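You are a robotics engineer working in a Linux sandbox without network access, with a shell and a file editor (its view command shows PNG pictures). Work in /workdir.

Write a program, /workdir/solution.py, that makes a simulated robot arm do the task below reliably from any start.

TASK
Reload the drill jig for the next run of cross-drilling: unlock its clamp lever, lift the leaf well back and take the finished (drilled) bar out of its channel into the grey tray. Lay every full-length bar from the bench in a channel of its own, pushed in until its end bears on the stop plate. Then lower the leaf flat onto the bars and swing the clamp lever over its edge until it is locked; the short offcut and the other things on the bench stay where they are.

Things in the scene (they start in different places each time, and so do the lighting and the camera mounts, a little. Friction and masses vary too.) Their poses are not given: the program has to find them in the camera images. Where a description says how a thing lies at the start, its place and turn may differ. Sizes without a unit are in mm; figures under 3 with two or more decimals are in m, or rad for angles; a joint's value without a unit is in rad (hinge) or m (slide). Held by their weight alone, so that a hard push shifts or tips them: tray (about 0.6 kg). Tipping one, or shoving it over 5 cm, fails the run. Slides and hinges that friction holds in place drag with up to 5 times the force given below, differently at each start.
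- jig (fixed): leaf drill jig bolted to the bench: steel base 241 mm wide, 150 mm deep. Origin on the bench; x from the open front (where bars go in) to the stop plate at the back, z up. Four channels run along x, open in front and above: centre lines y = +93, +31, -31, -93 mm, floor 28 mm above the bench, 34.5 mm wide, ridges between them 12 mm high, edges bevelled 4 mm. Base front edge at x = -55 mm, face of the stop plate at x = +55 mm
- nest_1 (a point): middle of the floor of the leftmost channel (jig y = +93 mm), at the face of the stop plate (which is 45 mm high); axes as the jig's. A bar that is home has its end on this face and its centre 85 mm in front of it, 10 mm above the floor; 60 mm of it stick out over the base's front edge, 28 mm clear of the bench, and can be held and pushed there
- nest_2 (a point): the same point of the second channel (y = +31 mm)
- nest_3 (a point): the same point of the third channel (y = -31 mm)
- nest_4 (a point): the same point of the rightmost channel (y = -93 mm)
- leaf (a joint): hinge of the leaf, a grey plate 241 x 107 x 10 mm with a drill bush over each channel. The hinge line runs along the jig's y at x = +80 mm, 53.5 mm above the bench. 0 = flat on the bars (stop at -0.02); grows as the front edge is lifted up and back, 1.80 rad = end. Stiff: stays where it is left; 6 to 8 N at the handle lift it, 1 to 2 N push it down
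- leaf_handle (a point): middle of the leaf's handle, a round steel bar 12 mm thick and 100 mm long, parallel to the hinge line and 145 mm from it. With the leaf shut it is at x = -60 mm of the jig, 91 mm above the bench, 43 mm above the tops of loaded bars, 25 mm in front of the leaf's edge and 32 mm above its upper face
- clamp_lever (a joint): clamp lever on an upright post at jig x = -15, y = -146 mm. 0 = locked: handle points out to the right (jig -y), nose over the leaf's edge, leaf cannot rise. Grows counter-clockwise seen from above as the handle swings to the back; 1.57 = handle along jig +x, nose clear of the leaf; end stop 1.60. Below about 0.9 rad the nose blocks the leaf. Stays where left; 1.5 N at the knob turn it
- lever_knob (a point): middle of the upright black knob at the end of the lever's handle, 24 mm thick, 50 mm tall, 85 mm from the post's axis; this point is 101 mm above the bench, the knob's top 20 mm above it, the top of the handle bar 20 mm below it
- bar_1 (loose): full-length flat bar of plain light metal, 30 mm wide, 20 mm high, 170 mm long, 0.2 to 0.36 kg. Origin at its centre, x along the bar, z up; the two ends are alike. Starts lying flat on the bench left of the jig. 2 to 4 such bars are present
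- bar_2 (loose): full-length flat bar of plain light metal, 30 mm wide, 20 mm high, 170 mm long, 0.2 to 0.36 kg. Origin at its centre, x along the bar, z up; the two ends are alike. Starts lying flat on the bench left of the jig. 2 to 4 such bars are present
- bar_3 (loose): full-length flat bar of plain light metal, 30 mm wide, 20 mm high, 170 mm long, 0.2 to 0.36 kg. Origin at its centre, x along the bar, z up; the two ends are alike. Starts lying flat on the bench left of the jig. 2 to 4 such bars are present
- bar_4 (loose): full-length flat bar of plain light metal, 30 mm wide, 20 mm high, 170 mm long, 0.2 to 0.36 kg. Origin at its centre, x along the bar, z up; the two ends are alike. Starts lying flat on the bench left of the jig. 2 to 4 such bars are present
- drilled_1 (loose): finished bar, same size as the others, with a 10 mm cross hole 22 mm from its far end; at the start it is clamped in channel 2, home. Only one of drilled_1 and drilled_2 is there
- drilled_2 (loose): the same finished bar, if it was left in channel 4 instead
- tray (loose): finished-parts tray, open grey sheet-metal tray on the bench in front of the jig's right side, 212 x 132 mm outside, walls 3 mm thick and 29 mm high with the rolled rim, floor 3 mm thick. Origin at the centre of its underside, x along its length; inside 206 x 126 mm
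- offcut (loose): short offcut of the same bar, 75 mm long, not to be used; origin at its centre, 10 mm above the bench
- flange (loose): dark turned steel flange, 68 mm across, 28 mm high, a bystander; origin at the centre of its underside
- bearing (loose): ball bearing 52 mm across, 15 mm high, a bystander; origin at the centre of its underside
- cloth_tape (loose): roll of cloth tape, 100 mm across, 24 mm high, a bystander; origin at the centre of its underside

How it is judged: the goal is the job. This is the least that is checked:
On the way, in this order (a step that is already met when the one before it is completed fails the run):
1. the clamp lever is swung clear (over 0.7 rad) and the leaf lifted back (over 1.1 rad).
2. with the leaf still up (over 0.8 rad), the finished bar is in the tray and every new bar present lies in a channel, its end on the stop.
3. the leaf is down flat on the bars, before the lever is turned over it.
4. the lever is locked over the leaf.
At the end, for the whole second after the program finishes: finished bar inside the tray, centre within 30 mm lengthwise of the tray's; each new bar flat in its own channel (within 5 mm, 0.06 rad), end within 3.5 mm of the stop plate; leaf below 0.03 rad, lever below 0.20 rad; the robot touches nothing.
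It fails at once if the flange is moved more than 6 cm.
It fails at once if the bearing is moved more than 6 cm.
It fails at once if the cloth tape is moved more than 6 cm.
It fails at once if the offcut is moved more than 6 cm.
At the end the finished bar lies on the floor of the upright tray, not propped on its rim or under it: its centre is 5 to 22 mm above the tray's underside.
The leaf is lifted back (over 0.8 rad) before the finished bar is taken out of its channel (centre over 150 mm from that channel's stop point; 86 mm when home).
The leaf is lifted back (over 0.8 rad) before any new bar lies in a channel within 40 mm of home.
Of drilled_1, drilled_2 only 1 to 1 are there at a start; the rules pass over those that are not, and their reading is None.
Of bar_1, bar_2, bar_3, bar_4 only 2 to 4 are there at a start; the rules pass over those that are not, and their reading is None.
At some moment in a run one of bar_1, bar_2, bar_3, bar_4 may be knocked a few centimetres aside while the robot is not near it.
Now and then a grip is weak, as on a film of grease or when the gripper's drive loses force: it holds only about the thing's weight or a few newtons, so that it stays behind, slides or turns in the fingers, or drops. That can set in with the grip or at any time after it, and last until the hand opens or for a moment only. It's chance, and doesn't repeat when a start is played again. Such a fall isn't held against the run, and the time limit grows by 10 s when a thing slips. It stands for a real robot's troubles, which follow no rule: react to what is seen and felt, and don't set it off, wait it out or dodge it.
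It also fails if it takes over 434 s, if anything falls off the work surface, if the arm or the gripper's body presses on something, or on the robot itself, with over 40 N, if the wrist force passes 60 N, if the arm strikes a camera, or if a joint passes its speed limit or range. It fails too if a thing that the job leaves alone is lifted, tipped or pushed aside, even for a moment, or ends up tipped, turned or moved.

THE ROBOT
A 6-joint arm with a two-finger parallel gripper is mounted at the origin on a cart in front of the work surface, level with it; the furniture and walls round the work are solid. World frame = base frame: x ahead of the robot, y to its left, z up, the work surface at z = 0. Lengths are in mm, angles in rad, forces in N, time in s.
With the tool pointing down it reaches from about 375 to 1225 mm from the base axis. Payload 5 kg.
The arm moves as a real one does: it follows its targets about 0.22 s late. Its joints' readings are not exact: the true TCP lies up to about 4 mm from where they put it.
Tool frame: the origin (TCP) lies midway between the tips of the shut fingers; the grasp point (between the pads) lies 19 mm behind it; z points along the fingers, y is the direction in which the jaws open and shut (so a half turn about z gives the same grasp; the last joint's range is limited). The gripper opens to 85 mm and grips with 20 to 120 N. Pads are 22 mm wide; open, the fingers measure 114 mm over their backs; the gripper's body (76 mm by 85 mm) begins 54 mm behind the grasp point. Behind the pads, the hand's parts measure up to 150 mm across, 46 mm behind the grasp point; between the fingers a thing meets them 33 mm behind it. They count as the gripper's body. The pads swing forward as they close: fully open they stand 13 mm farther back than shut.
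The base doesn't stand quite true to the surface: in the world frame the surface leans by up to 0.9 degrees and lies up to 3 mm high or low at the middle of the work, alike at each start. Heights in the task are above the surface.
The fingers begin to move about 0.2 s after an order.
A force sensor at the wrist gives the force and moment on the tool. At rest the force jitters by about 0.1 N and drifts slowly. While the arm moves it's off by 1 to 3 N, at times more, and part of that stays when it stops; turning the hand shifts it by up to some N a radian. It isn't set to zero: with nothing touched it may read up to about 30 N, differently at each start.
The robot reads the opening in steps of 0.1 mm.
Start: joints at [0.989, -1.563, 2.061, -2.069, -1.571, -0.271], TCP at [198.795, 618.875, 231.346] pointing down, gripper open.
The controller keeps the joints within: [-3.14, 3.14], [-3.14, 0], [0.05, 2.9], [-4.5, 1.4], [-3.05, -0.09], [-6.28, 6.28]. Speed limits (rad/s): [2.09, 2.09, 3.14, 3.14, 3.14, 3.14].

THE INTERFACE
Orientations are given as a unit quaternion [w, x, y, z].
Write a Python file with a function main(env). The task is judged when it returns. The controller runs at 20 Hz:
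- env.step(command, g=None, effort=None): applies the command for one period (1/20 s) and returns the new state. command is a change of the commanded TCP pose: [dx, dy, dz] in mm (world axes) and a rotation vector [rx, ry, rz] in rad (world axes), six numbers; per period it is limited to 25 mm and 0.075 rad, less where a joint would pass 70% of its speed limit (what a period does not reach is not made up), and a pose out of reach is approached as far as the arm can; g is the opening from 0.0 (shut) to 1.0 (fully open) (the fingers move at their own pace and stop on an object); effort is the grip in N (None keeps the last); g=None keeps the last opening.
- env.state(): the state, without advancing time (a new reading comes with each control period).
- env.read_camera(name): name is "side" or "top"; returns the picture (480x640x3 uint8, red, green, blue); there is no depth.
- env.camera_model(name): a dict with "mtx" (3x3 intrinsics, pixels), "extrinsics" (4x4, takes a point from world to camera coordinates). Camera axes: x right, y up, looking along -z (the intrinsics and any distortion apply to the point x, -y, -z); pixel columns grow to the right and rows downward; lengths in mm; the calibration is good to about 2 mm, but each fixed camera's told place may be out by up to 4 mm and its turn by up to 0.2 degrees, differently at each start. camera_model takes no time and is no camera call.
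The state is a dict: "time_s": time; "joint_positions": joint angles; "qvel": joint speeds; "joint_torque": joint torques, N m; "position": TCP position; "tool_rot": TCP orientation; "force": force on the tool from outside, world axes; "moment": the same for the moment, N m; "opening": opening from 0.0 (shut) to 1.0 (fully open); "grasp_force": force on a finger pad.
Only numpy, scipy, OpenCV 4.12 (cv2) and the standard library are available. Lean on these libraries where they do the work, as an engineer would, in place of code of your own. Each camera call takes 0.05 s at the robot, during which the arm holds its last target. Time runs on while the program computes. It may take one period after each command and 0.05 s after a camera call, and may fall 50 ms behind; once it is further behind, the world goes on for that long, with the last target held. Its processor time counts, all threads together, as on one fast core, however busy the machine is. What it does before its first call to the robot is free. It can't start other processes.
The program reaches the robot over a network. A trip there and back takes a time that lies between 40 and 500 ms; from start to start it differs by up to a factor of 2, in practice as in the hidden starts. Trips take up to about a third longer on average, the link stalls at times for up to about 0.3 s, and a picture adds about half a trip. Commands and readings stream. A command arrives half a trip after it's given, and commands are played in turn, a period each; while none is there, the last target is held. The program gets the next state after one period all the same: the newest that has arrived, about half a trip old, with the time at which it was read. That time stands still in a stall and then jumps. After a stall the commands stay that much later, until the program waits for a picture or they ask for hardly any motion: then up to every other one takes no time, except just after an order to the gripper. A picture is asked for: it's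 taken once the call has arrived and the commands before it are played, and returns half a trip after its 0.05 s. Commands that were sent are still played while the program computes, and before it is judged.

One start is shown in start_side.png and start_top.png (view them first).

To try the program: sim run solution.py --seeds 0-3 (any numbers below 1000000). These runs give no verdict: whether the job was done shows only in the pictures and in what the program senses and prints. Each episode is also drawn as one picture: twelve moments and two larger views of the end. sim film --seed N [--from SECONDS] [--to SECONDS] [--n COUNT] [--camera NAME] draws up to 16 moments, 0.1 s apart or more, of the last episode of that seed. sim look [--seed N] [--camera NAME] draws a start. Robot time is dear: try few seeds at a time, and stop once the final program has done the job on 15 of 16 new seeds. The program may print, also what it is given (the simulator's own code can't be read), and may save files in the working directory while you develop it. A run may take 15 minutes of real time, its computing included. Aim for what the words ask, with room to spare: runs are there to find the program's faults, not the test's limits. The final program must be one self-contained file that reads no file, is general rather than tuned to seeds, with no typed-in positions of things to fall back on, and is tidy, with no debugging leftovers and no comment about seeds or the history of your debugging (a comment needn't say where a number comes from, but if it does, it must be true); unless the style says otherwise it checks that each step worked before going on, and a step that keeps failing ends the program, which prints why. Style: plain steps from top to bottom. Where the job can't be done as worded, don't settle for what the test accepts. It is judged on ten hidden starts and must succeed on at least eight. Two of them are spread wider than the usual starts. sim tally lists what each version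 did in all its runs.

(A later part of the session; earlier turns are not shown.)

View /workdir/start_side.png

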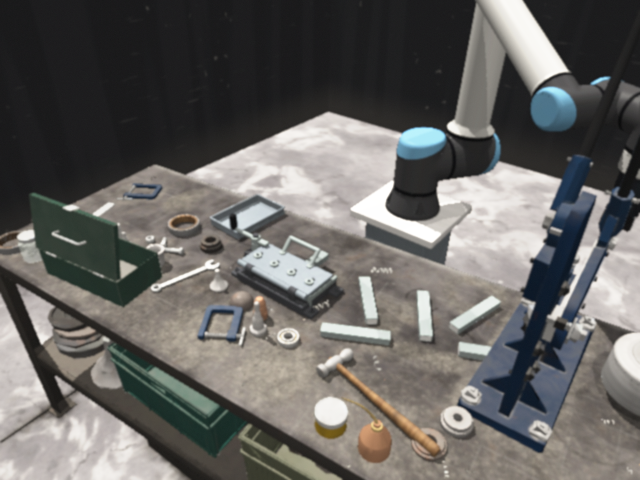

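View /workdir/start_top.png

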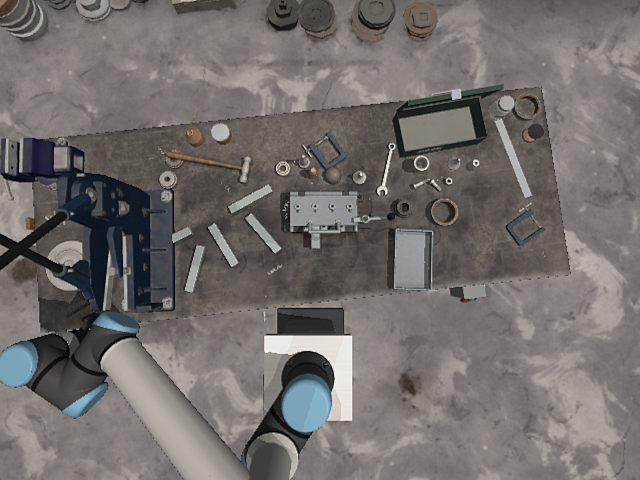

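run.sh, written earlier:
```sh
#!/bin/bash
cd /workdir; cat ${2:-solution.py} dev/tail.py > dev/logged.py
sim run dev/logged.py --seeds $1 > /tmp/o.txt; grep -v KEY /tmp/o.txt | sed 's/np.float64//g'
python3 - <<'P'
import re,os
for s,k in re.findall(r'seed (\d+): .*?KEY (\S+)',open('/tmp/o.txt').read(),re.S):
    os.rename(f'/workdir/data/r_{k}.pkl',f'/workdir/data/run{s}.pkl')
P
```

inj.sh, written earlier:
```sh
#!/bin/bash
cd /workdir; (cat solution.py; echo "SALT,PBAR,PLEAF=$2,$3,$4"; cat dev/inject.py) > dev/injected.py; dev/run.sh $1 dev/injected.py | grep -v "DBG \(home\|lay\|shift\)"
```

```bash
cd /workdir && wc -l solution.py && sed -n 1,520p solution.py
```

```bash
cd /workdir && sed -n '521,$p' solution.py
```

```bash
cd /workdir && ls dev data | head -120; cat dev/run.sh dev/inj.sh dev/inject.py dev/tail.py dev/vis.py dev/pics.py
```

```text
1016 solution.py
"""Reload the leaf drill jig: open it, unload the finished bar, load the new bars, shut and lock it.

The top camera finds the jig, the tray and the bars by their outlines. The arm then feels for the
finished bar and the leaf's handle, which ties the camera's coordinates to its own.
The job itself is reload_jig(), at the end of the file.

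Lengths are in mm, angles in rad, forces in N, moments in N m. A pose is (x, y, yaw).
"""
from contextlib import suppress

import cv2
import numpy as np
from scipy import ndimage, optimize

# The jig, in its own frame, and the parts.
CHANNELS = (93.0, 31.0, -31.0, -93.0)
FLOOR_Z = 28.0
HOME_X = -30.0                              # centre of a bar that bears on the stop plate
HINGE = np.array([80.0, 53.5])              # x, z
HANDLE_ARM, HANDLE_RISE, HANDLE_THICK = 145.0, 0.262, 12.0
POST = np.array([-15.0, -146.0])
LEVER_ARM, KNOB_Z, KNOB_THICK = 85.0, 101.0, 24.0
BAR_LENGTH, BAR_WIDTH, BAR_HEIGHT = 170.0, 30.0, 20.0
TRAY_FLOOR_Z = 3.0

# The robot and its mounting.
PERIOD = 0.05
FULL_OPENING = 85.0
PAD_HALF = 11.0
FINGER_THICK = 14.5
SENSOR_HEIGHT = 0.29                        # m from the pads to the wrist sensor
MIN_REACH = 375.0
BENCH_PLANE = np.array([0.008, -0.002, -8.0])   # the surface against the robot's base: z = a x + b y + c
LOOKOUT = np.array([230.0, -400.0, 200.0])      # here the arm hides nothing from the cameras
UP = np.array([0.0, 0.0, 1.0])

# How the job is done.
LEAF_OPEN, LEAF_AJAR = 1.45, 0.07
LEVER_OPEN, LEVER_LOCKED = 1.50, 0.03
GRIP_OFFSET = 50.0                          # bars are held this far behind their centre
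GRIP_Z = 6.0                                # fingertips above a bar's underside
CARRY_Z = 54.0                              # underside of a carried bar
SAFE_Z = 150.0                              # fingertips of the empty hand on its way
SHORT_OF_HOME = 9.0                         # bars are laid this far out and then pushed in
TRIES = 5


class Failed(Exception):
    """A step cannot be completed."""


class Setback(Exception):
    """Something slipped, moved or was in the way; the step can be tried again."""


def rot(a):
    return np.array([[np.cos(a), -np.sin(a)], [np.sin(a), np.cos(a)]])


def heading(a):
    return np.array([np.cos(a), np.sin(a)])


def wrap(a):
    return (a + np.pi) % (2 * np.pi) - np.pi


def to_world(pose, xy):
    return np.asarray(xy, float) @ rot(pose[2]).T + pose[:2]


def to_local(pose, xy):
    return (np.asarray(xy, float) - pose[:2]) @ rot(pose[2])


def pose_in(pose, x, y):
    return np.r_[to_world(pose, (x, y)), pose[2]]


def knob_place(angle, radius=LEVER_ARM):
    """Jig x, y of the lever's knob."""
    return POST + np.multiply.outer(radius, heading(angle - np.pi / 2))


def handle_place(angle):
    """Jig x, z of the leaf's handle."""
    return HINGE + HANDLE_ARM * heading(np.pi - HANDLE_RISE - angle)


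# ---------------------------------------------------------------- seeing

def line(a, b, normal):
    """Outline points (x, y, nx, ny) from a to b; the normal points to the brighter side."""
    n = int(np.hypot(*np.subtract(a, b)) / 3)
    return np.c_[np.linspace(a, b, n), np.tile(normal, (n, 1))]


def rectangle(length, width):
    x, y = length / 2, width / 2
    return np.vstack([line((3 - x, y), (x - 3, y), (0, -1)), line((3 - x, -y), (x - 3, -y), (0, 1)),
                      line((-x, 3 - y), (-x, y - 3), (1, 0)), line((x, 3 - y), (x, y - 3), (-1, 0))])


def circle(centre, radius, bright_inside=True):
    n = heading(np.linspace(0, 2 * np.pi, 16, endpoint=False)).T
    return np.c_[centre + radius * n, -n if bright_inside else n]


def rear_end(outline):
    """The part of a bar's outline round the end that its pose heads away from."""
    return outline[outline[:, 0] < -42]


def around(pose, reach):
    return pose[0] - reach, pose[0] + reach, pose[1] - reach, pose[1] + reach


BAR_OUTLINE = rectangle(BAR_LENGTH, BAR_WIDTH)
ON_EDGE_OUTLINE = rectangle(BAR_LENGTH, BAR_HEIGHT)
OFFCUT_OUTLINE = rectangle(75, BAR_WIDTH)
TRAY_OUTLINE = rectangle(212, 132)
LEAF_OUTLINE = np.vstack([line((-32, 120.5), (69, 120.5), (0, -1)), line((-32, -120.5), (69, -120.5), (0, 1)),
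                          line((-35, -117), (-35, 117), (1, 0))]
                         + [circle((33, y), 11) for y in CHANNELS]              # the drill bushes
                         + [circle((33, y), 4.5, False) for y in CHANNELS])


class Plan:
    """A picture redrawn as a map of the level plane at height z, over an area (x0, x1, y0, y1)."""
    CELL = 2.0

    def __init__(self, picture, z, area, by_tint=False):
        image, camera = picture
        x, y = np.meshgrid(np.arange(*area[:2], self.CELL), np.arange(*area[2:], self.CELL), indexing="ij")
        self.xy, self.corner = np.dstack([x, y]), np.array([x[0, 0], y[0, 0]])
        points = np.stack([x, y, np.full_like(x, z), np.ones_like(x)], -1)
        rays = (points @ camera["extrinsics"][:3].T * [1, -1, -1]) @ camera["mtx"].T
        pixels = (rays[..., :2] / rays[..., 2:]).astype(np.float32)
        self.rgb = cv2.GaussianBlur(cv2.remap(image.astype(np.float32), pixels, None, cv2.INTER_LINEAR), (0, 0), 0.9)
        grey = self.rgb.mean(2)
        if by_tint:                 # bluish grey then counts as bright, in shadow too, and the brown bench as dark
            grey = 100 * cv2.GaussianBlur((self.rgb[..., 1:].mean(2) + 10) / (self.rgb[..., 0] + 10), (0, 0), 1) ** 6
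        self.log = np.log(grey + 10)
        self.slope = np.array(np.gradient(grey))
        # Edges of relative brightness, levelled off so that one in a shadow counts like any other.
        edges = np.array(np.gradient(self.log))
        self.edges = edges / np.sqrt((edges ** 2).sum(0) + 0.07 ** 2)
        self.hidden = np.zeros(self.log.shape, bool)

    def hide_shear(self):
        """The dark blue bench shear at the left can cover the end of a bar; its border is no bar's edge."""
        blueness = (self.rgb[..., 2] + 1) / (self.rgb[..., 0] + 1)
        blue = (blueness > 1.12 * np.median(blueness)) & (self.log < np.median(self.log) + 0.05)
        labels, _ = ndimage.label(ndimage.binary_opening(blue, np.ones((5, 5))))
        at_left = labels[:, -10][labels[:, -10] > 0]
        if at_left.size:
            shear = np.argwhere(labels == np.bincount(at_left).argmax())[:, ::-1]
            hull = cv2.fillConvexPoly(np.zeros(labels.shape, np.uint8), cv2.convexHull(shear.astype(np.int32)), 1)
            self.hidden = ndimage.binary_dilation(hull, iterations=4)
            self.slope[:, self.hidden] = self.edges[:, self.hidden] = 0

    def raised(self):
        """Mask of the narrow things that are brighter than their surroundings."""
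        disc = cv2.getStructuringElement(cv2.MORPH_ELLIPSE, (25, 25))
        return ndimage.binary_opening(cv2.morphologyEx(self.log, cv2.MORPH_TOPHAT, disc) > 0.3, np.ones((4, 4)))

    def mask(self, pose, x0, x1, half_width):
        corners = to_world(pose, [(x0, -half_width), (x1, -half_width), (x1, half_width), (x0, half_width)])
        cells = np.rint((corners - self.corner) / self.CELL).astype(np.int32)
        return cv2.fillConvexPoly(np.zeros(self.log.shape, np.uint8), cells[:, ::-1].copy(), 1) > 0

    def sample(self, layer, xy):
        return ndimage.map_coordinates(layer, ((xy - self.corner) / self.CELL).T, float, order=1, mode="nearest")

    def share(self, mask, pose, x0, x1):
        """How much of a stretch of a bar lies in a mask."""
        return self.sample(mask, to_world(pose, [(x, y) for x in np.arange(x0, x1, 3) for y in (-8, 0, 8)])).mean()

    def along_normals(self, field, outline, pose):
        points, normals = to_world(pose, outline[:, :2]), outline[:, 2:] @ rot(pose[2]).T
        return self.sample(field[0], points) * normals[:, 0] + self.sample(field[1], points) * normals[:, 1]

    def score(self, outline, pose):
        """How much of an outline shows at a pose, up to 1; as much as a third of it may be hidden."""
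        seen = self.sample(self.hidden, to_world(pose, outline[:, :2])) < 0.5
        return self.along_normals(self.edges, outline, pose)[seen].sum() / max(seen.sum(), 0.68 * len(seen))

    def refine(self, outline, pose):
        unit = np.array([1, 1, 0.012])
        fit = optimize.minimize(lambda d: -self.along_normals(self.slope, outline, pose + d * unit).mean(),
                                np.zeros(3), method="Nelder-Mead",
                                options={"initial_simplex": np.vstack([np.full(3, -0.7), 1.5 * np.eye(3)]),
                                         "xatol": 0.05, "fatol": 0.01})
        pose = pose + fit.x * unit
        return pose, self.score(outline, pose)

    def search(self, outline, yaws, count, skip=None):
        """The best few (pose, score) of an outline, best first. Its middle may not lie in the mask `skip`."""
        middle, coarse = outline[:, :2].mean(0), 2 * self.CELL
        half = int(np.hypot(*(outline[:, :2] - middle).T).max() / coarse) + 2
        field = cv2.GaussianBlur(np.dstack(self.edges).astype(np.float32), (3, 3), 0)[::2, ::2]
        best, best_yaw = np.zeros(field.shape[:2]), np.zeros(field.shape[:2])
        field = cv2.copyMakeBorder(field, *[half] * 4, cv2.BORDER_CONSTANT)
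        for yaw in yaws:
            template = np.zeros((2 * half + 1, 2 * half + 1, 2), np.float32)
            cells = np.rint((outline[:, :2] - middle) @ rot(yaw).T / coarse).astype(int) + half
            np.add.at(template, tuple(cells.T), outline[:, 2:] @ rot(yaw).T)
            match = cv2.matchTemplate(field, template, cv2.TM_CCORR)
            best_yaw[match > best] = yaw
            best = np.maximum(best, match)
        if skip is not None:
            best[skip[::2, ::2]] = 0
        peaks = np.argwhere(best == ndimage.maximum_filter(best, 7))
        peaks = peaks[np.argsort(-best[tuple(peaks.T)])[:count]]
        fits = [self.refine(outline, pose_in(np.r_[self.corner + p * coarse, best_yaw[tuple(p)]], *-middle))
                for p in peaks]
        return sorted(fits, key=lambda fit: -fit[1])


def find_jig(picture):
    pose, score = Plan(picture, 60, (380, 800, -360, 320)).search(LEAF_OUTLINE, np.arange(-0.7, 0.71, 0.04), 3)[0]
    if score < 0.53:
        raise Failed("the jig is not to be seen")
    return pose


def find_tray(picture, jig):
    plan = Plan(picture, 29, (220, 720, -700, jig[1] - 80), by_tint=True)
    for pose, score in plan.search(TRAY_OUTLINE, np.arange(-0.8, 0.81, 0.04), 4):
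        if score > 0.28 and to_local(jig, pose[:2])[1] < -160:
            return pose
    raise Failed("the tray is not to be seen")


def lever_angle(picture, jig):
    """The angle at which a bright handle ends in a dark knob."""
    handle, knob = Plan(picture, 81, around(jig, 320)), Plan(picture, 112, around(jig, 320))
    angles = np.arange(-0.1, 1.7, 0.01)
    contrast = [handle.sample(handle.log, to_world(jig, knob_place(a, np.arange(25.0, 65, 4)))).mean()
                - knob.sample(knob.log, to_world(jig, circle(knob_place(a), 8)[:, :2])).mean()
                for a in angles]
    return angles[np.argmax(contrast)]


def bars_in_channels(picture, jig):
    """{channel: how far its bar is short of home}, judged by the ends that stick out in front."""
    plan, end = Plan(picture, FLOOR_Z + BAR_HEIGHT, around(jig, 260)), rear_end(BAR_OUTLINE)
    found = {}
    for channel, y in enumerate(CHANNELS):
        guesses = [pose_in(jig, HOME_X - short, y) for short in np.arange(-2.0, 24, 2)]
        pose, score = plan.refine(end, max(guesses, key=lambda guess: plan.score(end, guess)))
        tip, root = to_local(jig, to_world(pose, [(-BAR_LENGTH / 2, 0), (-45, 0)]))
        if score > 0.7 and abs(tip[1] - y) < 6.5 and abs(root[1] - y) < 5:
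            found[channel] = HOME_X - BAR_LENGTH / 2 - tip[0]
    return found


def bench_plan(picture):
    plan = Plan(picture, BAR_HEIGHT, (200, 860, -600, 580))
    plan.hide_shear()
    return plan


def plain_bars(plan, taken):
    """Poses of the bars whose whole outline shows, apart from what lies in the mask `taken`."""
    bars, taken = [], taken.copy()
    for pose, score in plan.search(BAR_OUTLINE, np.arange(0, np.pi, 0.06), 14, taken):
        if score > 0.78 and plan.share(taken, pose, -80, 80) < 0.08:
            bars.append(pose)
            taken |= plan.mask(pose, -80, 80, 10)
    return bars


def obscure_bars(plan, taken, least=0.6):
    """Poses of bars of which little but one end shows, or that stand on edge; the likeliest first."""
    fits = []
    for outline in (BAR_OUTLINE, ON_EDGE_OUTLINE):
        for pose, score in plan.search(rear_end(outline), np.arange(0, 2 * np.pi, 0.15), 10, taken):
            turns = [pose_in(np.r_[to_world(pose, (-65, 0)), pose[2] + a], 65, 0) for a in np.arange(-0.1, 0.11, 0.02)]
            pose, whole = plan.refine(outline, max(turns, key=lambda turn: plan.score(outline, turn)))
            if score > least and whole > 0.42 and plan.share(taken, pose, -80, -50) < 0.3:
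                fits.append((score + whole, pose))
    return [pose for _, pose in sorted(fits, key=lambda fit: -fit[0])]


def half_hidden_bars(plan, taken):
    """A short stub at the shear may be the offcut; it is a bar only if the offcut shows elsewhere."""
    offcut, score = plan.search(OFFCUT_OUTLINE, np.arange(0, np.pi, 0.12), 2, taken | plan.hidden)[0]
    if score < 0.88 or plan.hidden[plan.mask(offcut, -42, 42, 18)].any():
        return []
    far_from_shear = ndimage.distance_transform_edt(~plan.hidden) * plan.CELL > 80
    stubs = obscure_bars(plan, taken | far_from_shear | plan.mask(offcut, -45, 45, 22), 0.85)
    return [pose for pose in stubs if plan.share(plan.hidden, pose, 30, 85) > 0.95][:1]


def is_drilled(plan, pose):
    """Whether there is a dark spot, bright all round, where the finished bar has its hole."""
    def depth(spot):
        inner, outer = (plan.sample(plan.log, to_world(pose, circle(spot, r)[:, :2])) for r in (1.5, 9))
        return np.percentile(outer, 25) - inner.mean()

    return max(depth((end * x, y)) for end in (-1, 1) for x in (59, 63, 67) for y in (-2, 2)) > 0.15


def has_moved(before, after, pose):
    """Whether, from one side picture to the next, a bar has faded at its place and turned up nearby."""
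    before, after = (Plan(picture, BAR_HEIGHT, around(pose, 170)) for picture in (before, after))
    pose, score = before.refine(BAR_OUTLINE, pose)
    return after.score(BAR_OUTLINE, pose) < 0.85 * score and any(
        score > 0.55 and before.score(BAR_OUTLINE, there) < 0.8 * score and np.hypot(*(there - pose)[:2]) > 8
        for there, score in after.search(BAR_OUTLINE, pose[2] + np.arange(-0.6, 0.61, 0.06), 4))


class Cell:
    """The layout as first seen, and the way from the camera's coordinates to the arm's."""

    def __init__(self, picture):
        self.jig = find_jig(picture)
        self.yaw = self.jig[2]
        self.forward, self.left = np.r_[heading(self.yaw), 0], np.r_[heading(self.yaw + np.pi / 2), 0]
        self.shift = np.zeros(3)    # the arm's coordinates less the camera's, to be found by touch

        clamped = list(bars_in_channels(picture, self.jig))
        if len(clamped) != 1:
            raise Failed("%d bars are seen in the jig, not one" % len(clamped))
        self.finished_channel = clamped[0]

        # Masks in the bench plan.
        plan = bench_plan(picture)
        self.base = plan.mask(self.jig, -58, 100, 124) | plan.mask(self.jig, -48, 90, 143)
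        self.tall = plan.mask(self.jig, 40, 140, 135) | plan.mask(pose_in(self.jig, *POST), -42, 100, 16)
        self.place_tray(plan, find_tray(picture, self.jig))
        self.off_bench = np.linalg.norm(plan.xy, axis=2) < 300
        x, y = to_local(self.jig, plan.xy).transpose(2, 0, 1)
        self.unloading_side = (x < 70) & (y < 140)
        taken = self.base | self.off_bench | self.covered(plan, [], clamped, 2) | (y < -100)
        bars = plain_bars(plan, taken)
        bars += half_hidden_bars(plan, taken | self.covered(plan, bars, [], 6))
        self.bar_count = len(bars)
        if not bars:
            raise Failed("no new bars are seen on the bench")
        self.clutter = plan.raised() & ~self.covered(plan, bars, clamped, 8) & ~self.in_tray
        self.knocked = False        # whether a bar has been seen to be knocked aside

    def place_tray(self, plan, pose):
        self.tray = pose
        self.in_tray = plan.mask(pose, -100, 100, 60)
        self.tray_wall = plan.mask(pose, -109, 109, 69) & ~self.in_tray

    def covered(self, plan, bars, channels, margin):
        """Mask of the given bars and of those in the given channels."""
        mask = np.zeros(plan.log.shape, bool)
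        for pose in bars:
            mask |= plan.mask(pose, -85 - margin, 85 + margin, 15 + margin)
        for channel in channels:
            mask |= plan.mask(pose_in(self.jig, HOME_X, CHANNELS[channel]), -105 - margin, 85, 15 + margin)
        return mask

    def seen(self, xy, z):
        """The arm's point for a place that the camera gave, z above the bench."""
        return np.r_[xy, z + BENCH_PLANE @ np.r_[xy, 1]] + self.shift

    def at(self, x, y, z):
        return self.seen(to_world(self.jig, (x, y)), z)

    def in_jig(self, point):
        xy = point[:2] - self.shift[:2]
        return np.r_[to_local(self.jig, xy), point[2] - self.seen(xy, 0)[2]]


class Grip:
    """How to take a bar. Its pose heads away from the end that is held."""

    def __init__(self, pose, offset, z, opening, level=True):
        self.pose, self.offset, self.z, self.opening = pose, offset, z, opening
        self.level = level          # whether the bar is known to lie level, GRIP_Z below the fingertips


def channel_grip(cell, channel, short):
    return Grip(pose_in(cell.jig, HOME_X - short, CHANNELS[channel]), GRIP_OFFSET, FLOOR_Z + GRIP_Z, 44)


def choose_grip(cell, plan, bars):
    """The grip, on any of the bars, that leaves the fingers room and is handiest to the jig."""
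    things = (plan.raised() & ~cell.in_tray) | plan.hidden | cell.base | cell.tall | cell.tray_wall
    options = []
    for bar in bars:
        own = cell.covered(plan, [bar], [], 6)
        others = things & ~own | cell.covered(plan, [b for b in bars if b is not bar], [], 0) | cell.base
        x, y = to_local(cell.jig, bar[:2])
        on_jig, on_tray = -67 < x < 70 and abs(y) < 132, (own & (cell.in_tray | cell.tray_wall)).any()
        level = not (on_tray or (cell.covered(plan, [bar], [], -4) & cell.base).any())
        z = 22.0 if on_jig else 11.0 if on_tray else GRIP_Z
        for pose in (bar, bar + (0, 0, np.pi)):
            along, across = to_local(pose, plan.xy[others | cell.tray_wall]).T
            for offset in (GRIP_OFFSET, 68.0) if level else (GRIP_OFFSET, 68.0, 25.0, 0.0):
                room = np.abs(across[np.abs(along + offset) < PAD_HALF + 5]).min(initial=99) - BAR_WIDTH / 2
                hand = plan.mask(pose, -offset - 22, 22 - offset, 72) | plan.mask(pose, -offset - 42, 42 - offset, 46)
                reach = np.hypot(*to_world(pose, (-offset, 0)))
                cost = (np.hypot(*to_local(cell.jig, pose[:2]) - (-110, 220)) + 40 * abs(wrap(pose[2] - cell.yaw))
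                        + 6 * abs(offset - GRIP_OFFSET) + 30 * max(0, 32 - room) + 20 * max(0, MIN_REACH - reach)
                        + 1000 * (hand & cell.tall).any())
                if room > FINGER_THICK:
                    opening = BAR_WIDTH + np.clip(room - FINGER_THICK, 8, 24)
                    options.append((cost, Grip(pose, offset, z, opening, level), own))
    if not options:
        raise Failed("there is no room for the fingers beside the bar")
    _, grip, own = min(options, key=lambda option: option[0])
    return grip, clear_spot(cell, plan, things & ~own)


def clear_spot(cell, plan, things):
    """Jig x, y of a free place left of the jig, where a bar can be turned, looked at or put down."""
    def cost(spot):
        pose = pose_in(cell.jig, *spot)
        return (things[plan.mask(pose, -100, 100, 42)].sum() + 0.2 * (spot[1] + abs(spot[0] + 110))
                + 20 * max(0, MIN_REACH - np.hypot(*to_world(pose, (-68, 0)))))

    return min(((x, y) for x in range(-140, -39, 25) for y in range(215, 341, 25)), key=cost)


# ---------------------------------------------------------------- moving

class Arm:
    """The arm with its tool pointing down; yaw is the heading of the tool's x axis."""

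    def __init__(self, env):
        self.env = env
        self.recent = [env.state()]
        self.target, self.yaw = self.position, wrap(self.measured_yaw)
        self.held = None            # opening and least pad force while something is in the fingers

    @property
    def state(self):
        return self.recent[-1]

    @property
    def position(self):
        return np.array(self.state["position"], float)

    @property
    def measured_yaw(self):
        return 2 * np.arctan2(self.state["tool_rot"][2], self.state["tool_rot"][1])

    @property
    def opening(self):
        return self.state["opening"] * FULL_OPENING

    def load(self, count=3):
        """The force on the fingers. Its level part is taken from the moment, which is much quieter."""
        moment = np.mean([s["moment"] for s in self.recent[-count:]], 0)
        upward = np.mean([s["force"][2] for s in self.recent[-count:]])
        return np.array([-moment[1] / SENSOR_HEIGHT, moment[0] / SENSOR_HEIGHT, upward])

    def resting_load(self):
        self.wait(0.35)
        return self.load(5)

    def steady(self, name, within):
        """Whether a reading stands still, and not just because the link does."""
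        last = self.recent[-5:]
        return last[-1]["time_s"] > last[0]["time_s"] + 0.15 and np.ptp([s[name] for s in last], axis=0).max() < within

    def picture(self, name="top"):
        return self.env.read_camera(name), self.env.camera_model(name)

    def step(self, target=None, yaw=None, roll=0.0, **fingers):
        target = self.target if target is None else np.array(target, float)
        yaw = self.yaw if yaw is None else yaw
        command = [*(target - self.target), *(roll * heading(yaw)), yaw - self.yaw]
        self.recent = self.recent[-9:] + [self.env.step(command, **fingers)]
        self.target, self.yaw = target, yaw

    def wait(self, seconds):
        for _ in range(round(seconds / PERIOD)):
            self.step()

    def check(self, zero, limit):
        """Give up the motion if the hand meets too much force or its grip changes; a sound grip is quite still."""
        if self.held and (abs(self.opening - self.held[0]) > 0.35 or self.state["grasp_force"] < self.held[1]):
            raise Setback("the grip gave way")
        push = self.load(1) - zero
        force = np.linalg.norm(push)
        if force > limit:
            back = self.position + 2 * push / force
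            for point in np.linspace(self.target, back, int(np.linalg.norm(back - self.target) / 15) + 2)[1:]:
                self.step(point)
            self.wait(1.0)
            raise Setback("the hand met %.0f N" % force)

    def settle(self, zero, limit):
        """Wait for the arm to arrive, and make up any motion that the controller has cut off."""
        began = self.state["time_s"]
        while np.linalg.norm(self.position - self.target) > 0.6 and self.state["time_s"] < began + 4:
            self.step()
            self.check(zero, limit)
            if self.state["time_s"] > began + 1.5 and self.steady("position", 0.1):
                if np.linalg.norm(self.load() - zero) < 4:
                    goal, yaw = self.target, self.yaw
                    self.target, self.yaw = self.position, yaw + wrap(self.measured_yaw - yaw)
                    self.move(goal, yaw, speed=40, settle=False)
                    self.wait(0.8)
                return

    def follow(self, path, seconds, limit=15.0, settle=True, zero=None):
        """Run along path(0..1) -> (point, yaw), starting and stopping smoothly."""
        zero = self.load() if zero is None else zero
        for u in 0.5 - 0.5 * np.cos(np.linspace(0, np.pi, int(seconds / PERIOD) + 2)[1:]):
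            self.step(*path(u))
            self.check(zero, limit)
        if settle:
            self.settle(zero, limit)

    def move(self, point, yaw=None, speed=350.0, ahead=0.0, **options):
        """Go straight, skirting the robot's base. The point meant lies `ahead` of the fingertips."""
        yaw0, yaw1 = self.yaw, self.yaw if yaw is None else yaw
        start, end = self.target + np.r_[ahead * heading(yaw0), 0], np.asarray(point, float)
        nearest = min(MIN_REACH, np.hypot(*self.target[:2]), np.hypot(*(end[:2] - ahead * heading(yaw1))))

        def path(u):
```

```text
            turn = yaw0 + u * (yaw1 - yaw0)
            tip = start + u * (end - start) - np.r_[ahead * heading(turn), 0]
            tip[:2] *= max(1, nearest / np.hypot(*tip[:2]))
            return tip, turn

        tips = np.array([path(u)[0] for u in np.linspace(0, 1, 21)])
        length = 20 * np.linalg.norm(np.diff(tips, axis=0), axis=1).max()
        self.follow(path, np.pi / 2 * max(length / speed, abs(yaw1 - yaw0), np.sqrt(length / 700)), **options)

    def rise(self, z, **options):
        if z > self.target[2]:
            self.move(np.r_[self.target[:2], z], **options)

    def touch(self, direction, distance, force, lead):
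        """Feel along a direction; returns where the force was met, or None.

        The target never leads the last reading by much more than `lead`, which bounds the force
        however late the readings come.
        """
        zero = self.resting_load()
        start, sag = self.target, np.clip((self.target - self.position) @ direction, 0, 0.4)
        while (self.position - start) @ direction < distance and (self.target - start) @ direction < distance + 2 * lead:
            if (zero - self.load(1)) @ direction > force:
                contact = self.position
                self.step(contact - 3 * direction)
                self.settle(zero, np.inf)
                return contact
            spare = lead + sag - (self.target - self.position) @ direction
            self.step(self.target + direction * np.clip(spare, lead / 100, lead / 7))
        return None

    def roll(self, angle):
        """Lean the tool about its x axis."""
        for part in np.diff(0.5 - 0.5 * np.cos(np.linspace(0, np.pi, 50))):
            self.step(roll=part * angle)
        self.wait(0.6)

    def fingers(self, opening, effort=40.0, wait=True):
        self.held = None
        self.step(g=opening / FULL_OPENING, effort=effort)
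        began = self.state["time_s"]
        while wait and abs(self.opening - opening) > 0.7 and self.state["time_s"] < began + 4:
            self.step()
            if self.state["time_s"] > began + 1.1 and self.steady("opening", 0.003):
                break

    def grip(self, effort, *thicknesses):
        """Shut the fingers and return which of the thicknesses they hold; the pads give a little."""
        self.fingers(0, effort)
        for thickness in thicknesses:
            if -4.5 < self.opening - thickness < 2:
                self.held = self.opening, 0.3 * effort
                return thickness
        raise Setback("the fingers shut to %.0f mm" % self.opening)


def travel(arm, cell, point, yaw):
    """Take the empty hand to a place above the point, round the front of the open leaf."""
    arm.rise(SAFE_Z, settle=False, limit=30)
    beside = [p for p in (cell.in_jig(arm.target), cell.in_jig(point)) if p[0] > -60 and p[1] > 120]
    if len(beside) == 1:
        arm.move(cell.at(-110, max(beside[0][1], 200), SAFE_Z), (arm.yaw + yaw) / 2, settle=False)
    arm.move(np.r_[point[:2], max(point[2], SAFE_Z)], yaw, settle=False)


def look(arm, cell):
    travel(arm, cell, LOOKOUT, cell.yaw)
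    return arm.picture()


def retry(arm, what, step):
    """Call step() until it returns True, which it does once it has seen or felt that its work is done."""
    setbacks = 0
    while setbacks < TRIES:
        try:
            if step():
                return
        except Setback as setback:
            setbacks += 1
            print("%.0f s, %s: %s" % (arm.state["time_s"], what, setback))
    raise Failed("%s keeps going wrong" % what)


# ---------------------------------------------------------------- the jig

def handle_top():
    """Jig x, y, z at which the shut fingertips rest on the handle of the shut leaf."""
    x, z = handle_place(0)
    return np.array([x + 3, 0, z + HANDLE_THICK / 2])


def feel_for_jig(arm, cell):
    """Touch the finished bar's end and sides and the top of the leaf's handle."""
    def meet(direction, distance, lead, what):
        contact = arm.touch(direction, distance, 3, lead)
        if contact is None:
            raise Failed(what + " is not where it was seen")
        return cell.in_jig(contact)

    end, y, z = HOME_X - BAR_LENGTH / 2, CHANNELS[cell.finished_channel], FLOOR_Z + 7
    arm.fingers(0, wait=False)
    travel(arm, cell, cell.at(end - PAD_HALF - 14, y, z), cell.yaw)
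    arm.move(cell.at(end - PAD_HALF - 14, y, z), speed=150)
    cell.shift += cell.forward * (meet(cell.forward, 30, 1.5, "the finished bar's end")[0] - (end - PAD_HALF))

    arm.fingers(64)
    arm.move(cell.at(end + 14, y, z - 2), speed=50)
    arm.fingers(40)
    one_side = meet(cell.left, 24, 2.0, "the finished bar's side")[1]
    arm.move(cell.at(end + 14, one_side - 10, z - 2))
    other_side = meet(-cell.left, 24, 2.0, "the finished bar's side")[1]
    cell.shift += cell.left * ((one_side + other_side) / 2 - y)
    arm.move(cell.at(end + 10, y, z), settle=False)

    top = handle_top()
    arm.move(cell.at(end + 10, y, top[2] + 28))
    arm.fingers(0, wait=False)
    arm.move(cell.at(*top + 28 * UP), settle=False)
    arm.move(cell.at(*top + 4 * UP), speed=60)
    cell.shift[2] += meet(-UP, 14, 0.5, "the leaf's handle")[2] - top[2]


def swing_lever(arm, cell, start, goal):
    """Lead the knob round between the fingers; they leave it a little play, so that nothing binds."""
    def pose(angle):
        return cell.at(*knob_place(angle), KNOB_Z - 6), cell.yaw - np.pi / 2 + angle

    arm.fingers(52, wait=False)
    travel(arm, cell, *pose(start))
    arm.move(pose(start)[0], speed=100)
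    zero = arm.load()
    try:
        arm.fingers(KNOB_THICK + 3)
        arm.follow(lambda u: pose(start + u * (goal - start)), 1 + 2 * abs(goal - start), limit=25, zero=zero)
        arm.grip(20, KNOB_THICK)    # the knob has come along if the fingers find it here
    finally:
        arm.fingers(48)
        arm.rise(SAFE_Z, settle=False, limit=30)


def set_lever(arm, cell, angle, goal):
    def step():
        nonlocal angle
        start, angle = lever_angle(look(arm, cell), cell.jig) if angle is None else angle, None
        swing_lever(arm, cell, start, goal)
        return True

    retry(arm, "swinging the lever", step)


def tips_on_handle(cell, angle):
    """Where the fingertips go; the handle rolls between the pads as the leaf turns."""
    x, z = handle_place(angle)
    return cell.at(x, 0, z - 18 + 0.45 * HANDLE_THICK * angle)


def swing_leaf(arm, cell, start, goal, zero):
    """Carry the gripped handle along its arc, giving way to any force that does not turn the leaf."""
    angle, rate, give = start, 0.0, np.zeros(3)
    while abs(goal - angle) > 0.002:
        x, _, z = cell.in_jig(arm.position) + 14 * UP - (HINGE[0], 0, HINGE[1])
        outward = (x * cell.forward + z * UP) / np.hypot(x, z)
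        push = arm.load(2) - zero
        binding = outward * (push @ outward) + cell.left * (push @ cell.left)
        give += PERIOD * np.array([0.06, 0.06, 0.015]) * binding     # the arm is stiffest upright
        allowed = 0.22 * np.clip(1.4 - np.linalg.norm(binding) / 16, 0.1, 1)
        rate = min(allowed, rate + 0.003, 0.03 + 1.5 * abs(goal - angle))
        angle += np.sign(goal - angle) * rate * PERIOD
        arm.step(tips_on_handle(cell, angle) + give)
        arm.check(zero, 46)
        if abs(give @ cell.forward) > 6:
            raise Setback("the handle slides in the fingers")
    print('DBG give', give)
    arm.settle(zero, 46)


def felt_leaf_angle(arm, cell):
    """From where the handle is between the fingers, or where it has just left their tips."""
    if arm.opening < HANDLE_THICK / 2 + 1:
        x, _, z = cell.in_jig(arm.position)
        return max(0.0, np.arctan2(z - 4 - HINGE[1], HINGE[0] - x) - HANDLE_RISE)
    arm.wait(0.6)
    x = cell.in_jig(arm.position)[0]
    return np.arccos(min((HINGE[0] - x) / HANDLE_ARM, np.cos(HANDLE_RISE))) - HANDLE_RISE


def set_leaf(arm, cell, angle, goal):
    def step():
        nonlocal angle
        tips = tips_on_handle(cell, angle)
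        arm.fingers(48, wait=False)
        arm.rise(tips[2] + 45, settle=False, limit=30)
        travel(arm, cell, tips + 45 * UP, cell.yaw - np.pi / 2)
        arm.move(tips, speed=100)
        zero = arm.load()
        try:
            arm.grip(40, HANDLE_THICK)
            try:
                swing_leaf(arm, cell, angle, goal, zero)
            finally:
                angle = felt_leaf_angle(arm, cell)
        finally:
            arm.fingers(36)
            arm.rise(arm.target[2] + 45, limit=30, zero=zero)
        print('DBG leaf', angle)
        if abs(angle - goal) > 0.14:
            raise Setback("the leaf stayed at %.2f rad" % angle)
        return True

    retry(arm, "swinging the leaf", step)


def press_leaf_flat(arm, cell):
    """Push the handle down until it is as low as it was over the finished bar."""
    top = handle_top()
    arm.fingers(0, wait=False)
    travel(arm, cell, cell.at(*top), cell.yaw)
    arm.move(cell.at(*top + 34 * UP), speed=80)
    arm.move(cell.at(*top + 0.8 * UP), speed=16, limit=42)
    contact = arm.touch(-UP, 2.6, 5, 0.35)
    gap = cell.in_jig(arm.position if contact is None else contact)[2] - top[2]
    print('DBG press', contact is None, gap)
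    if gap > 2:
        raise Failed("the leaf stops %.1f mm above the bars" % gap)


# ---------------------------------------------------------------- the bars

class HeldBar:
    """A bar in the hand. Used in a with block, which lets it down and go after any setback."""

    def __init__(self, arm, cell, grip):
        self.arm, self.cell, self.grip = arm, cell, grip
        self.square_zero = self.zero = None     # the empty hand's load: square to the jig, and as it is turned now
        self.on_edge = False

    def __enter__(self):
        return self

    def __exit__(self, kind, *_):
        if kind is Setback:
            self.let_go()

    def take(self, side_picture=None):
        arm, cell, grip = self.arm, self.cell, self.grip
        self.square_zero = arm.resting_load()
        tips = cell.seen(to_world(grip.pose, (-grip.offset, 0)), grip.z)
        arm.fingers(grip.opening, wait=False)
        travel(arm, cell, tips, cell.yaw + wrap(grip.pose[2] - cell.yaw))
        if side_picture and has_moved(side_picture, arm.picture("side"), grip.pose):
            cell.knocked = True
            raise Setback("the bar has been knocked aside")
        arm.move(tips + 24 * UP, speed=200, settle=False)
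        arm.move(tips, speed=35, limit=8)
        self.zero = arm.resting_load()
        if abs(arm.yaw - cell.yaw) < 0.2:
            self.square_zero = self.zero
        self.on_edge = arm.grip(80, BAR_WIDTH, BAR_HEIGHT) == BAR_HEIGHT
        arm.move(tips + (CARRY_Z + GRIP_Z - grip.z + 10 * (not grip.level)) * UP, speed=70, limit=30, zero=self.zero)
        if grip.level:
            self.check_balance()

    def carry(self, xy, yaw=None, z=None, speed=170.0, limit=8.0, **options):
        """Move the bar's centre to a place that the camera gave, and its underside to height z."""
        z = self.cell.in_jig(self.arm.target)[2] if z is None else z + GRIP_Z
        self.arm.move(self.cell.seen(xy, z), yaw, speed, self.grip.offset, limit=limit, **options)
        if yaw is not None:
            self.zero = self.square_zero

    def carry_in_jig(self, x, y, yaw=None, **options):
        self.carry(to_world(self.cell.jig, (x, y)), yaw, **options)

    def before_channel(self, y):
        """The jig x for the bar's centre that keeps it as clear of the jig as the arm's reach allows."""
        for x in np.arange(-145.0, HOME_X - 15):
            if np.hypot(*self.cell.at(x - self.grip.offset, y, 0)[:2]) > MIN_REACH:
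                break
        return x

    def draw_from_jig(self):
        """Back the bar off, then edge it sideways: an end that droops into a channel would catch."""
        x, y = to_local(self.cell.jig, self.grip.pose[:2])
        x = min(x, self.before_channel(y))
        self.carry_in_jig(x, y)
        self.carry_in_jig(x, y + 7, speed=12, limit=5)

    def check_balance(self):
        """A bar that sticks out level from the fingers tips them forward with its weight."""
        moment = -SENSOR_HEIGHT * (self.arm.resting_load() - self.zero)[:2] @ rot(self.arm.yaw)
        weight = moment[0] / (self.grip.offset / 1000)
        print('DBG balance', round(weight, 2), round(moment[1], 3))
        if not 1.0 < weight < 4.8 or abs(moment[1]) > 0.09:
            raise Setback("the bar has turned in the fingers")

    def check_tip(self, spot):
        """The bar's free end shows beside the arm; it has to be where a level bar would have it."""
        pose = pose_in(self.cell.jig, *spot) + (0, 0, np.pi)
        tip = to_world(pose, (-BAR_LENGTH / 2, 0))
        plan = Plan(self.arm.picture(), CARRY_Z + BAR_HEIGHT, around(tip, 80))
        seen, score = plan.search(rear_end(BAR_OUTLINE), pose[2] + np.array([-0.1, 0, 0.1]), 1)[0]
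        miss = np.hypot(*to_world(seen, (-BAR_LENGTH / 2, 0)) - tip)
        print('DBG tip', round(score, 2), to_local(pose, to_world(seen, (-BAR_LENGTH / 2, 0))) + (85, 0))
        if score > 0.75 and 7.5 < miss < 45:
            raise Setback("the bar sits %.0f mm off in the fingers" % miss)

    def lay(self, z):
        """Lower the bar until it is felt to rest at height z, and let go."""
        arm = self.arm
        height = self.cell.in_jig(arm.target)[2] - GRIP_Z
        arm.move(arm.target - (height - z - 3) * UP, speed=25, limit=12)
        contact = arm.touch(-UP, 7, 3, 0.8)
        print('DBG lay', None if contact is None else self.cell.in_jig(contact)[2] - GRIP_Z - z)
        if contact is None:
            raise Setback("the bar does not come to rest")
        arm.move(contact + UP, settle=False)
        arm.fingers(44)

    def let_go(self, z=None):
        """Release a bar whose seat in the fingers is unknown, as low as is safe."""
        arm = self.arm
        _, y, height = self.cell.in_jig(arm.target)
        z = z or (27 if y > 190 else 48)
        arm.wait(0.6)
        if arm.held and arm.opening > BAR_HEIGHT / 2 and height > z:
            arm.held = arm.opening, 0
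            with suppress(Setback):     # then it rests on something, or has dropped
                arm.move(arm.target - (height - z) * UP, speed=25, limit=12)
        arm.fingers(max(44, self.grip.opening))

    def put_on_bench(self, spot):
        """Put a bar that was not lying flat down in a clear place, to be picked up afresh."""
        self.carry_in_jig(*spot, settle=False)
        self.carry_in_jig(*spot, self.cell.yaw)
        if self.on_edge:
            self.carry_in_jig(*spot, z=24, speed=40)
            self.arm.roll(1.0)
            self.arm.fingers(50)
            self.arm.rise(self.arm.target[2] + 50)
            self.arm.roll(-1.0)
        else:
            self.let_go(27)


def find_finished_bar(arm, cell):
    """After a setback: the grip for the next try, or None if the bar lies in the tray."""
    picture = look(arm, cell)
    for channel, short in bars_in_channels(picture, cell.jig).items():
        return channel_grip(cell, channel, short)
    plan = bench_plan(picture)
    cell.place_tray(plan, find_tray(picture, cell.jig))
    taken = ~cell.unloading_side | cell.off_bench | cell.base | cell.tall
    found = [pose for pose, score in plan.search(BAR_OUTLINE, np.arange(0, np.pi, 0.06), 14, taken)
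             if score > 0.4 and plan.share(cell.base, pose, -80, 80) < 0.1 and is_drilled(plan, pose)]
    new_bars = [pose for pose in plain_bars(plan, cell.tall) if to_local(cell.jig, pose[:2])[1] > 100]
    found = found or obscure_bars(plan, taken | cell.clutter | cell.covered(plan, new_bars, [], 6))
    if not found:
        raise Setback("the finished bar is not to be seen")
    corners = to_local(cell.tray, to_world(found[0], [(x, y) for x in (-85, 85) for y in (-15, 15)]))
    return None if (np.abs(corners) < (100, 66)).all() else choose_grip(cell, plan, found[:1])[0]


def unload_finished_bar(arm, cell):
    known = [channel_grip(cell, cell.finished_channel, 0)]

    def step():
        grip = known.pop() if known else find_finished_bar(arm, cell)
        if grip is None:
            return True
        with HeldBar(arm, cell, grip) as bar:
            bar.take()
            y = to_local(cell.jig, grip.pose[:2])[1]
            if y > -190:            # draw it clear of the jig and pass the lever broadside
                bar.draw_from_jig()
                bar.carry_in_jig(-130, y, cell.yaw + 1.1, settle=False)
                bar.carry_in_jig(-130, -200, settle=False)
            bar.carry(cell.tray[:2], cell.tray[2])
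            if not grip.level:
                bar.let_go(30)
                raise Setback("it was not held level, so it needs another look")
            bar.check_balance()
            bar.lay(TRAY_FLOOR_Z)
        return True

    retry(arm, "unloading the finished bar", step)


def load_bar(arm, cell, grip, spot, channel):
    y = CHANNELS[channel]
    side_picture = None if cell.knocked else arm.picture("side")
    with HeldBar(arm, cell, grip) as bar:
        bar.take(side_picture)
        if bar.on_edge or not grip.level:
            if to_local(cell.jig, grip.pose[:2])[1] < 190:
                bar.draw_from_jig()
            bar.put_on_bench(spot)
            raise Setback("a bar did not lie flat and was put straight")
        bar.carry_in_jig(*spot, settle=False)
        bar.carry_in_jig(*spot, cell.yaw)
        bar.check_balance()
        bar.check_tip(spot)
        bar.carry_in_jig(bar.before_channel(y), y, speed=130, settle=False)
        bar.carry_in_jig(HOME_X - SHORT_OF_HOME, y)
        bar.check_balance()
        bar.lay(FLOOR_Z)


def push_home(arm, cell, loaded):
    """Push each bar in with the shut fingertips until it is felt to stop where the finished bar did."""
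    home, z = HOME_X - BAR_LENGTH / 2 - PAD_HALF, FLOOR_Z + 7
    arm.fingers(0, wait=False)
    travel(arm, cell, cell.at(home - 20, CHANNELS[max(loaded)], z), cell.yaw)
    for channel in sorted(loaded, reverse=True):
        y, behind = CHANNELS[channel], home - max(loaded[channel], 0) - 8
        arm.move(cell.at(behind, y, z + 26), settle=False)
        arm.wait(0.2)
        arm.move(cell.at(behind, y, z), speed=70)
        arm.move(cell.at(home - 2.5, y, z), speed=20)
        contact = arm.touch(cell.forward, 6, 5, 1.3)
        print('DBG home', None if contact is None else cell.in_jig(contact)[0] - home)
        arm.move(cell.at(home - 10, y, z + 26), settle=False)
        if contact is None or abs(cell.in_jig(contact)[0] - home) > 2.5:
            raise Setback("the bar in channel %d does not bear on the stop plate" % (channel + 1))


def load_new_bars(arm, cell):
    """Look, do the next thing that is wanting, and look again: a bar may have been dropped or knocked."""
    pushed = False

    def step():
        nonlocal pushed
        picture = look(arm, cell)
        loaded, plan = bars_in_channels(picture, cell.jig), bench_plan(picture)
        taken = cell.covered(plan, [], loaded, 2) | cell.in_tray | cell.off_bench
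        bars = plain_bars(plan, taken) if len(loaded) < len(CHANNELS) else []
        print('DBG look', arm.state['time_s'], loaded, len(bars))
        cell.bar_count = min(max(cell.bar_count, len(loaded) + len(bars)), len(CHANNELS))
        if len(loaded) + len(bars) < cell.bar_count:
            strays = obscure_bars(plan, taken | cell.clutter | cell.base | cell.tall | cell.covered(plan, bars, [], 6))
            if not strays and not bars:
                raise Setback("a bar is missing")
            bars = strays[:1] or bars
        if bars:
            pushed = False
            empty = [channel for channel in range(cell.bar_count) if channel not in loaded]
            load_bar(arm, cell, *choose_grip(cell, plan, bars), empty[-1])
        elif not pushed or max(loaded.values()) > 6:
            pushed = False
            push_home(arm, cell, loaded)
            pushed = True
        else:
            return True
        return False

    retry(arm, "loading the new bars", step)


def check_result(arm, cell):
    def step():
        picture = look(arm, cell)
        loaded, lever = bars_in_channels(picture, cell.jig), lever_angle(picture, cell.jig)
        print('DBG end', loaded, lever)
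        if len(loaded) < cell.bar_count:
            raise Failed("a bar is no longer in its channel")
        if lever > 0.16:
            swing_lever(arm, cell, lever, LEVER_LOCKED)
            raise Setback("the lever was not quite locked")
        if max(loaded.values()) > 6:
            push_home(arm, cell, loaded)
            raise Setback("a bar had left the stop plate")
        return True

    retry(arm, "the last check", step)


def reload_jig(arm):
    picture = arm.picture()
    cell = Cell(picture)
    arm.move(arm.target * (0.7, 0.7, 1), settle=False)      # draw in, away from the shear
    feel_for_jig(arm, cell)
    print('DBG shift', cell.shift, cell.jig, cell.bar_count, arm.state['time_s'])
    set_lever(arm, cell, lever_angle(picture, cell.jig), LEVER_OPEN)
    set_leaf(arm, cell, 0.0, LEAF_OPEN)
    unload_finished_bar(arm, cell)
    load_new_bars(arm, cell)
    set_leaf(arm, cell, LEAF_OPEN, LEAF_AJAR)
    press_leaf_flat(arm, cell)
    set_lever(arm, cell, LEVER_OPEN, LEVER_LOCKED)
    check_result(arm, cell)
    print("Done: %d bars are clamped in the jig." % cell.bar_count)


def main(env):
    try:
        reload_jig(Arm(env))
    except (Failed, Setback) as trouble:
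        print("Stopped:", trouble)
```

```text
data:
e1.pkl
run0.pkl
run1.pkl
run12.pkl
run13.pkl
run14.pkl
run15.pkl
run16.pkl
run17.pkl
run18.pkl
run19.pkl
run2.pkl
run3.pkl
run4.pkl
run5.pkl
run6.pkl
run7.pkl
s0.pkl
s1.pkl
s10.pkl
s100.pkl
s101.pkl
s102.pkl
s103.pkl
s104.pkl
s105.pkl
s106.pkl
s107.pkl
s108.pkl
s109.pkl
s11.pkl
s110.pkl
s111.pkl
s112.pkl
s113.pkl
s114.pkl
s115.pkl
s116.pkl
s117.pkl
s118.pkl
s119.pkl
s12.pkl
s120.pkl
s121.pkl
s122.pkl
s123.pkl
s124.pkl
s125.pkl
s126.pkl
s127.pkl
s128.pkl
s129.pkl
s13.pkl
s130.pkl
s131.pkl
s132.pkl
s133.pkl
s134.pkl
s135.pkl
s136.pkl
s137.pkl
s138.pkl
s139.pkl
s14.pkl
s140.pkl
s141.pkl
s142.pkl
s143.pkl
s144.pkl
s145.pkl
s146.pkl
s147.pkl
s148.pkl
s149.pkl
s15.pkl
s150.pkl
s151.pkl
s152.pkl
s153.pkl
s154.pkl
s155.pkl
s156.pkl
s157.pkl
s158.pkl
s159.pkl
s160.pkl
s161.pkl
s162.pkl
s163.pkl
s2.pkl
s3.pkl
s4.pkl
s5.pkl
s6.pkl
s7.pkl
s8.pkl
s9.pkl

dev:
e1.py
grab.py
inj.sh
inject.py
injected.py
logged.py
perc.py
pics.py
prof.py
reg.py
run.sh
show.py
t1.py
t2.py
t3.py
t4.py
t5.py
tail.py
vis.py
#!/bin/bash
cd /workdir; cat ${2:-solution.py} dev/tail.py > dev/logged.py
sim run dev/logged.py --seeds $1 > /tmp/o.txt; grep -v KEY /tmp/o.txt | sed 's/np.float64//g'
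python3 - <<'P'
import re,os
for s,k in re.findall(r'seed (\d+): .*?KEY (\S+)',open('/tmp/o.txt').read(),re.S):
    os.rename(f'/workdir/data/r_{k}.pkl',f'/workdir/data/run{s}.pkl')
P
#!/bin/bash
cd /workdir; (cat solution.py; echo "SALT,PBAR,PLEAF=$2,$3,$4"; cat dev/inject.py) > dev/injected.py; dev/run.sh $1 dev/injected.py | grep -v "DBG \(home\|lay\|shift\)"


TRIES = 12
class _Inj:
    def __init__(s, env):
        s.e = env; s.rng = np.random.default_rng(int(abs(env.camera_model('top')['extrinsics'][1, 3]) * 1000) + SALT); s.t = None; s.mode = None; s.n = 0; s.left = 0; s.last = None; s.fake = None
    def state(s): return s.e.state()
    def camera_model(s, n): return s.e.camera_model(n)
    def read_camera(s, n): return s.e.read_camera(n)
    def step(s, c, **k):
        import sys
        if 'g' in k:
            s.t = None; s.fake = None; s.left = 0
            if k['g'] == 0 and sys._getframe(3).f_code.co_name == 'grip' and k['effort'] >= 40:
                leaf = k['effort'] == 40; unl = any(sys._getframe(i).f_code.co_name == 'unload_finished_bar' for i in range(4, 8)); s.n += not leaf
                if s.rng.random() < (PLEAF if leaf else PBAR * (s.n % 2 or 0.3)):
                    s.t = int(20 * (s.rng.uniform(1.2, 9) if leaf else s.rng.uniform(3.5, 11) if unl else s.rng.uniform(9.5, 14))); s.mode = 'drop' if leaf else s.rng.choice(['drop'])
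        elif s.t is not None:
            s.t -= 1
            if s.t == 0:
                f = sys._getframe(1); st = []
                while f: st.append('%s:%d' % (f.f_code.co_name, f.f_lineno)); f = f.f_back
                print('INJECT', s.mode, '%.0f' % s.last['time_s'], s.last['position'].round(), [x for x in st if x.split(':')[0] in ('load_bar', 'take', 'lay', 'swing_leaf', 'step')][1:])
                s.t = None; s.fake = s.last
                if s.mode == 'drop': k = dict(g=s.last['opening'] + 0.07, effort=20); s.left = 16
                else: k = dict(g=0.0, effort=20); s.left = 10 if s.mode == 'moment' else 0
        elif s.left:
            s.left -= 1
            if s.left == 0: k = dict(g=0.0, effort=120 if s.mode == 'moment' else 20)
        r = dict(s.e.step(c, **k))
        if s.fake:
            r['grasp_force'] = s.fake['grasp_force']
            r['opening'] = min(r['opening'], s.fake['opening'])
        s.last = r
        return r
_m0 = main
def press_leaf_flat(a, c): raise Failed('test over')
_sl = set_leaf
def set_leaf(a, c, x, g):
    if g < 1: raise Failed('test over')
    _sl(a, c, x, g)
def main(env):
    _m0(_Inj(env))


import pickle as _pk, sys as _sys
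_main = main
class _Rec:
    def __init__(s, env):
        s.e = env; s.log = []; s.n = 0; s.cmd = np.r_[env.state()['position'], 0, 0, 0.]
        s.key = '%.3f' % abs(env.camera_model('top')['extrinsics'][1, 3]); print('KEY', s.key)
        s.f = open('/workdir/data/r_%s.pkl' % s.key, 'wb')
    def state(s): return s.e.state()
    def camera_model(s, n): return s.e.camera_model(n)
    def step(s, c, **k):
        r = s.e.step(c, **k); s.cmd = s.cmd + c
        f = _sys._getframe(1); st = []
        while f and f.f_code.co_name != 'main': st.append('%s:%d' % (f.f_code.co_name, f.f_lineno)); f = f.f_back
        _pk.dump(('s', st[::-1], s.cmd, k, r), s.f); s.f.flush(); return r
    def read_camera(s, n):
        im = s.e.read_camera(n); _pk.dump(('p', n, im, s.e.camera_model(n), s.e.state()), s.f); s.f.flush(); return im
def main(env):
    np.set_printoptions(precision=2, suppress=True)
    _main(_Rec(env))
import pickle,cv2,numpy as np
def load(i): return pickle.load(open(f'/workdir/data/s{i}.pkl','rb'))
def proj(m,P):
    P=np.asarray(P,float);c=P@m['extrinsics'][:3,:3].T+m['extrinsics'][:3,3]
    c=c*[1,-1,-1];u=c@m['mtx'].T;return u[...,:2]/u[...,2:]
def rect(img,m,z,x0,x1,y0,y1,res):
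    X,Y=np.meshgrid(np.arange(x1,x0,-res),np.arange(y1,y0,-res),indexing='ij')
    u=proj(m,np.stack([X,Y,0*X+z],-1)).astype(np.float32)
    return cv2.remap(img,u[...,0],u[...,1],cv2.INTER_CUBIC)
def run(i):
    f=open(f'/workdir/data/run{i}.pkl','rb');S=[];P=[]
    try:
        while 1:
            r=pickle.load(f);(S if r[0]=='s' else P).append(r[1:])
    except Exception: pass
    return S,P
load_=load
import sys;sys.path[:0]=['dev','.']
from vis import *
ims=[]
for a in sys.argv[1:]:
    s,*ts=a.split(':');S,P=run(s)
    for t in ts:
        n='side' if t[0]=='s' else 'top';t=float(t.lstrip('s'))
        p=min([p for p in P if p[0]==n],key=lambda p:abs(p[3]['time_s']-t))
        im=cv2.resize(p[1][150:330,165:475,::-1] if n=='top' else p[1][180:360,200:510,::-1],None,fx=2,fy=2,interpolation=cv2.INTER_CUBIC)
        cv2.putText(im,'%s t=%.0f'%(s,p[3]['time_s']),(4,16),0,.55,(0,255,255));ims.append(im)
while len(ims)%3: ims.append(0*ims[0])
cv2.imwrite('pics/m0.png',np.vstack([np.hstack(ims[i:i+3]) for i in range(0,len(ims),3)]))
```

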